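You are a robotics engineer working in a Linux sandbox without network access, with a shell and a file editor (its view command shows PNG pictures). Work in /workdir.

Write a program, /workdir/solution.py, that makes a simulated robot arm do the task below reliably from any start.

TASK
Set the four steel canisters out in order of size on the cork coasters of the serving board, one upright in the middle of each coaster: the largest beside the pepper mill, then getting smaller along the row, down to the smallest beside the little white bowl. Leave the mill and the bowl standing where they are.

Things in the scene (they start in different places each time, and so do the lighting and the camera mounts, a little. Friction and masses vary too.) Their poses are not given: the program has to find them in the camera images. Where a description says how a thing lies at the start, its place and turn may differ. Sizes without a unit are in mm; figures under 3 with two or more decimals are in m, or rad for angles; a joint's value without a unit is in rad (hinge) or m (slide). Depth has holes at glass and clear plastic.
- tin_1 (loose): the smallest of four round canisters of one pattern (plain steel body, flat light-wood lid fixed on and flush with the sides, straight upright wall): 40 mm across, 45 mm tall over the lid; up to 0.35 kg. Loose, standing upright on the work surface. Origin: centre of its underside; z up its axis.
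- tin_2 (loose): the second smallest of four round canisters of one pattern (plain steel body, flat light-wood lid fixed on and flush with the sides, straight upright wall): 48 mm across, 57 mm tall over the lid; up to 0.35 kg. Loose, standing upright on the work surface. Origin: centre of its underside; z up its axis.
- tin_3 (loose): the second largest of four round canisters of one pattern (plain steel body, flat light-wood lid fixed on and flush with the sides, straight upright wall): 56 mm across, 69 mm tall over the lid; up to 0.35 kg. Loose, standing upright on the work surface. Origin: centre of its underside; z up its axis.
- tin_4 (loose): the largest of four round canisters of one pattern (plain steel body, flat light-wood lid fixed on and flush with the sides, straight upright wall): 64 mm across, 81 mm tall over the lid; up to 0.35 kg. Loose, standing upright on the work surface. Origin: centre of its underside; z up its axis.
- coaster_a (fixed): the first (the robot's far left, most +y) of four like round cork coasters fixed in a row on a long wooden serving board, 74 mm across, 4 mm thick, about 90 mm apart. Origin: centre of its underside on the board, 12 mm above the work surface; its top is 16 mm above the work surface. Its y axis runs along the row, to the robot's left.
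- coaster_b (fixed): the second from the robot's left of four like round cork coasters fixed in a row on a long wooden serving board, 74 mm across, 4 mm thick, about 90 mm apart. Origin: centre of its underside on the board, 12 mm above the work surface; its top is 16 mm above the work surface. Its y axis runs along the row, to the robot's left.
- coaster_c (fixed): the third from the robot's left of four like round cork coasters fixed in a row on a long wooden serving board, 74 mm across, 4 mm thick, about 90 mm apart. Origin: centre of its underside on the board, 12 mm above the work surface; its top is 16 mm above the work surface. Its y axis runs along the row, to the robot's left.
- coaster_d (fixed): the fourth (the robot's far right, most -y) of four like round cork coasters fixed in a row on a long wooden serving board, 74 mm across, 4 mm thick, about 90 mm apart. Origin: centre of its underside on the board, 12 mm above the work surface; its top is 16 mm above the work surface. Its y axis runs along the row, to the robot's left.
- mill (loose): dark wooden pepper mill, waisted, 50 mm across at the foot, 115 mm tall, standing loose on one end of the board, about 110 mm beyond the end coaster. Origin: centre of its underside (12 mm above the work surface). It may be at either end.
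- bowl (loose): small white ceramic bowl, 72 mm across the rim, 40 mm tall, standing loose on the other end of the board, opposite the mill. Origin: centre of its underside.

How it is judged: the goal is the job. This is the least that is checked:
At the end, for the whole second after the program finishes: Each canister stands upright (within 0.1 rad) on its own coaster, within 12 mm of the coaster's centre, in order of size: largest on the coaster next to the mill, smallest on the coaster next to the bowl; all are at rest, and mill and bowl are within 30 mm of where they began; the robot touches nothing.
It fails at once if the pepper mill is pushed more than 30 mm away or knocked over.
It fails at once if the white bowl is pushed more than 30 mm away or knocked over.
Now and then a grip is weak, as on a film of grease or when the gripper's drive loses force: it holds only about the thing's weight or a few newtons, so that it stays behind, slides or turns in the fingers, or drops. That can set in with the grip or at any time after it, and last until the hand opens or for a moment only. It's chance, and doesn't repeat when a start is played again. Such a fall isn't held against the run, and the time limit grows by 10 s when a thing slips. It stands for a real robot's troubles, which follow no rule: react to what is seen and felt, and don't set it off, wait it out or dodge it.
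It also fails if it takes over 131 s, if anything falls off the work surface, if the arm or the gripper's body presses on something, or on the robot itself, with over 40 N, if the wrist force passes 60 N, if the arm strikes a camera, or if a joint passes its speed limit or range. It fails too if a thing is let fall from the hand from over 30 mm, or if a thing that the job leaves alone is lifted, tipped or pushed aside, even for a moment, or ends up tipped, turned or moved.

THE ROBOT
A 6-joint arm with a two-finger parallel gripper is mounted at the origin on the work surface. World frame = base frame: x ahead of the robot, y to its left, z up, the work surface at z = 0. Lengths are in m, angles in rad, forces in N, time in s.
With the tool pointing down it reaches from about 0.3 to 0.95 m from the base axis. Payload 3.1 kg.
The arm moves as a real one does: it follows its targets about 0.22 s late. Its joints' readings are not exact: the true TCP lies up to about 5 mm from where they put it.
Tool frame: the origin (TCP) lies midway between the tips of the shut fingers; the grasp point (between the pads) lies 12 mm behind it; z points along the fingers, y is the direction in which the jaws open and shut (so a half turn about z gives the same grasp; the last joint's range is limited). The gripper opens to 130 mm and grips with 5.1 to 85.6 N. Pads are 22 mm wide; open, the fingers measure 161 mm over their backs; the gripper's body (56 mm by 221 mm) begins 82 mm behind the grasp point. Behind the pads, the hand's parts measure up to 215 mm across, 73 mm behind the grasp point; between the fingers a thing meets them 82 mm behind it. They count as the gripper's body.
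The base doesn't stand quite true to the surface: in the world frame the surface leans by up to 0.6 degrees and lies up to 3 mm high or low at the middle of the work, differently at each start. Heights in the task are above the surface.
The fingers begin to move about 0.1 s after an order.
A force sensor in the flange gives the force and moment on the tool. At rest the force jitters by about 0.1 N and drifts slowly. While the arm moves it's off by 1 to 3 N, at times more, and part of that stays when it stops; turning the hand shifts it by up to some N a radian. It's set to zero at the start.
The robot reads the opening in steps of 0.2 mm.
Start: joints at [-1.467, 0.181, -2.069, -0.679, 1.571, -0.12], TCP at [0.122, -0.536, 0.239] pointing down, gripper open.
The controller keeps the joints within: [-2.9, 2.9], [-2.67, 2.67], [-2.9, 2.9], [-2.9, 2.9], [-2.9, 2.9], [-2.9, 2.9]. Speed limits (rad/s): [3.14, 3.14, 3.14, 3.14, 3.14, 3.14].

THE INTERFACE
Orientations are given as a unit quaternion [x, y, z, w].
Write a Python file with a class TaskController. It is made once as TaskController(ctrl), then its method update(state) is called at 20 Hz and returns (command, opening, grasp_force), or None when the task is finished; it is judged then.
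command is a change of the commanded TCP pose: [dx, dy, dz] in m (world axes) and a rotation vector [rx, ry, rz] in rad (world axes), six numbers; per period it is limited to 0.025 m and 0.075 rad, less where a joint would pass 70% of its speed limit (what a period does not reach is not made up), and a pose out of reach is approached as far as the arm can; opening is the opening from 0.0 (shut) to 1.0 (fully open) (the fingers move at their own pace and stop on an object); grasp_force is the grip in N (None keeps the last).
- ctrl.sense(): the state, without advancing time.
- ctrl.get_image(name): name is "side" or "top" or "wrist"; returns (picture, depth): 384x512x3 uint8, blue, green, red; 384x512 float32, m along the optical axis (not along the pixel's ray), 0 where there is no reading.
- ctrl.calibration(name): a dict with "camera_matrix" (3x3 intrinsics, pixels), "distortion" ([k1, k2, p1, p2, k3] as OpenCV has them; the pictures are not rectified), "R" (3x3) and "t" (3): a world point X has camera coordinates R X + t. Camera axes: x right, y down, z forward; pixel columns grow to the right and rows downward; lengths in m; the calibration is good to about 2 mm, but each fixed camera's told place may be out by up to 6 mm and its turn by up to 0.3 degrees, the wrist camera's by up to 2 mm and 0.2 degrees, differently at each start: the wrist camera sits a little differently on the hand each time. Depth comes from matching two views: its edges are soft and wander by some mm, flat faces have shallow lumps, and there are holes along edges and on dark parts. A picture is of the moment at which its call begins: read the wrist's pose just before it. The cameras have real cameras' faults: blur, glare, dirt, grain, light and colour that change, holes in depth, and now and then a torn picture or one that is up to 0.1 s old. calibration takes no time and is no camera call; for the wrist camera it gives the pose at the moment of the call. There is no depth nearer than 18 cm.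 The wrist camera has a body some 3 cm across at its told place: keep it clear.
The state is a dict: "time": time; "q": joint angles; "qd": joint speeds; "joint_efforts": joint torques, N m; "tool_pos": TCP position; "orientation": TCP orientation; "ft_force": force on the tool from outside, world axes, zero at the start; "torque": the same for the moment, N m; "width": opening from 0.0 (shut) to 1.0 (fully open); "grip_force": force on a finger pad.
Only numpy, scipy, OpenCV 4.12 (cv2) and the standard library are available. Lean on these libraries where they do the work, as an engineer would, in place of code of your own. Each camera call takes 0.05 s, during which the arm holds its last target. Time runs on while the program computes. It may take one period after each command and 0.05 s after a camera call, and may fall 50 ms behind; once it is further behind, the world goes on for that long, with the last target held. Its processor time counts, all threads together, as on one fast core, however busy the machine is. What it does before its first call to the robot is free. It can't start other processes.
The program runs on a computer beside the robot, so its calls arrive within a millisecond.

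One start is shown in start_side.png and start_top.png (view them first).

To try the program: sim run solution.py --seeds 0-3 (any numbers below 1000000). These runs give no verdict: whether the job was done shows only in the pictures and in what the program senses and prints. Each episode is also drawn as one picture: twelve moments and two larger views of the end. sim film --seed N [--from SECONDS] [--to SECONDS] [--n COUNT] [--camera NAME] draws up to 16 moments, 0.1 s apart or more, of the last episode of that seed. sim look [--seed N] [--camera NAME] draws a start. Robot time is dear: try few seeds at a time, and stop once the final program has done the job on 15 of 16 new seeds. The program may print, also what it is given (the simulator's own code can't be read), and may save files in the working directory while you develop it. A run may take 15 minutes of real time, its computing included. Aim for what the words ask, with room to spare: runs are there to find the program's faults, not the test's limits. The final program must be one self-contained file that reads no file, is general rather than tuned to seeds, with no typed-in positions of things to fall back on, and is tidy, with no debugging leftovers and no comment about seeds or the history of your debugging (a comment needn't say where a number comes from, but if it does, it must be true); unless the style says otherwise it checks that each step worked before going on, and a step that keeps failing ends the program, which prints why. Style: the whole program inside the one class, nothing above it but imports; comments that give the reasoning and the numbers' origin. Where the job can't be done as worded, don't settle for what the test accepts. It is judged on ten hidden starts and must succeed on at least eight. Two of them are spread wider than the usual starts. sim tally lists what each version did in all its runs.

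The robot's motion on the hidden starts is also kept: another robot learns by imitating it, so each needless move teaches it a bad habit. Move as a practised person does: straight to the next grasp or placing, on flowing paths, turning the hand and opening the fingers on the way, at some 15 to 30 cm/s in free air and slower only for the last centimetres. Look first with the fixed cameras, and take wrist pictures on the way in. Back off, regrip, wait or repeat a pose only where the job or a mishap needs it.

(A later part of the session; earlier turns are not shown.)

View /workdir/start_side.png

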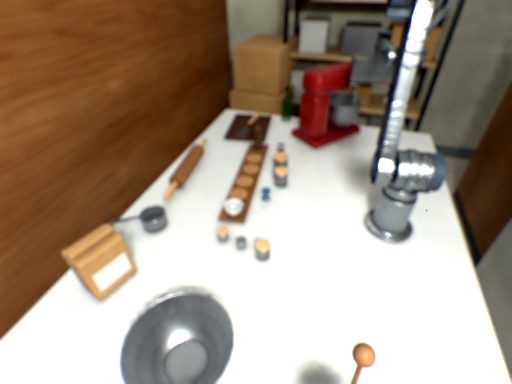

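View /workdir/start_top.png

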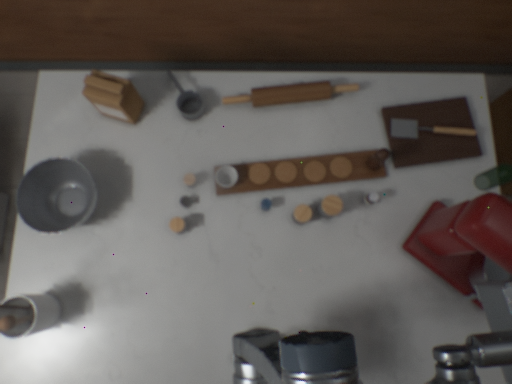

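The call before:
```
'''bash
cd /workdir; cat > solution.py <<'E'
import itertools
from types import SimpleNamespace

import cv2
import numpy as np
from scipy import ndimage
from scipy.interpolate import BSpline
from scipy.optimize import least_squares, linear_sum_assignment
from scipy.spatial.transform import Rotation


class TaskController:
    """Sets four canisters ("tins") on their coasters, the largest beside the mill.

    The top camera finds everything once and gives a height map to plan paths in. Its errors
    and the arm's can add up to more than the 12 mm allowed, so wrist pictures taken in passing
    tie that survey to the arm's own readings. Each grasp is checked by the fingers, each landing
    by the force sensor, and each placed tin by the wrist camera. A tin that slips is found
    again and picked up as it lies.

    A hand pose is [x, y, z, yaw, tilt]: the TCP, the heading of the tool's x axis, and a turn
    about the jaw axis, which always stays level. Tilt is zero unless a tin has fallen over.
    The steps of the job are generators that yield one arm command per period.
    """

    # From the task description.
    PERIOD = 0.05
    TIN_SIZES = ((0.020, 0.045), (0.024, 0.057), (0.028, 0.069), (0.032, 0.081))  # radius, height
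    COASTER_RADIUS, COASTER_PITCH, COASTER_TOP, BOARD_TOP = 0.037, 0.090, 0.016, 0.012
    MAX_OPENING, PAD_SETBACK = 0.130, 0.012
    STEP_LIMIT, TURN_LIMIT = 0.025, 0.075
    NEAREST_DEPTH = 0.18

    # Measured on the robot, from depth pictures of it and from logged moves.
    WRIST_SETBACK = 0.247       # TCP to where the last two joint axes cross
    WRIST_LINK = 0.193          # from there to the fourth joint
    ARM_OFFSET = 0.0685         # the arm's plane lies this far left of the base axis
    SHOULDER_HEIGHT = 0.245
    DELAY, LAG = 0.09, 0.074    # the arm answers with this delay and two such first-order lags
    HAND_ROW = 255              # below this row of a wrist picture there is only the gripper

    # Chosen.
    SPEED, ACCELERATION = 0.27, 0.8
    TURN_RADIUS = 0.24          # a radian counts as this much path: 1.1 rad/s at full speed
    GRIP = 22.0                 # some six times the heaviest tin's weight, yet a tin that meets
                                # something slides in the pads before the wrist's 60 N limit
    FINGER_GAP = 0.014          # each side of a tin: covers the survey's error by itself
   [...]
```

View /workdir/m.png

View /workdir/m2.png

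```text
0.18 0.01 [89.  89.2 91.1] [ 405.  -258.    22.    -1.3    0. ] 2.3447963823693185
0.14 0.01 [87.1 93.1 86. ] [ 393. -217.   34.   -2.    0.] 2.538653629307661
0.14 0.01 [86.7 94.5 83.3] [ 534.  -345.    35.    -1.5    0. ] 2.642262792380423
0.14 0.01 [89.9 90.5 93.3] [ 472.  -234.    14.    -1.4    0. ] 2.5938532813162185
0.14 0.01 [84.9 88.9 92. ] [ 347.  -240.    24.    -1.4    0. ] 2.2520402669133275
0.13 0.02 [89.9 89.3 89. ] [ 557.  -383.    26.    -1.4    0. ] 2.771157966419119
0.13 0.01 [87.9 93.7 91.9] [ 455.  -315.    14.    -1.4    0. ] 2.384025428635059
0.14 0.01 [92.8 87.9 85.9] [ 357.  -365.    31.    -1.3    0. ] 1.9782236710230745
0.12 0.01 [94.4 90.  85.9] [ 407.  -235.    40.    -1.3    0. ] 2.3952387251302363
0.11 0.05 [89.1 93.7 93.2] [ 504.  -448.    14.    -1.6    0. ] 2.7992304861367954
0.12 0.01 [89.8 89.9 87.3] [ 438.  -323.    20.    -1.4    0. ] 2.31698785502994
0.11 0.01 [91.8 92.2 84.3] [ 421.  -251.    14.    -1.4    0. ] 2.409513300856844
```

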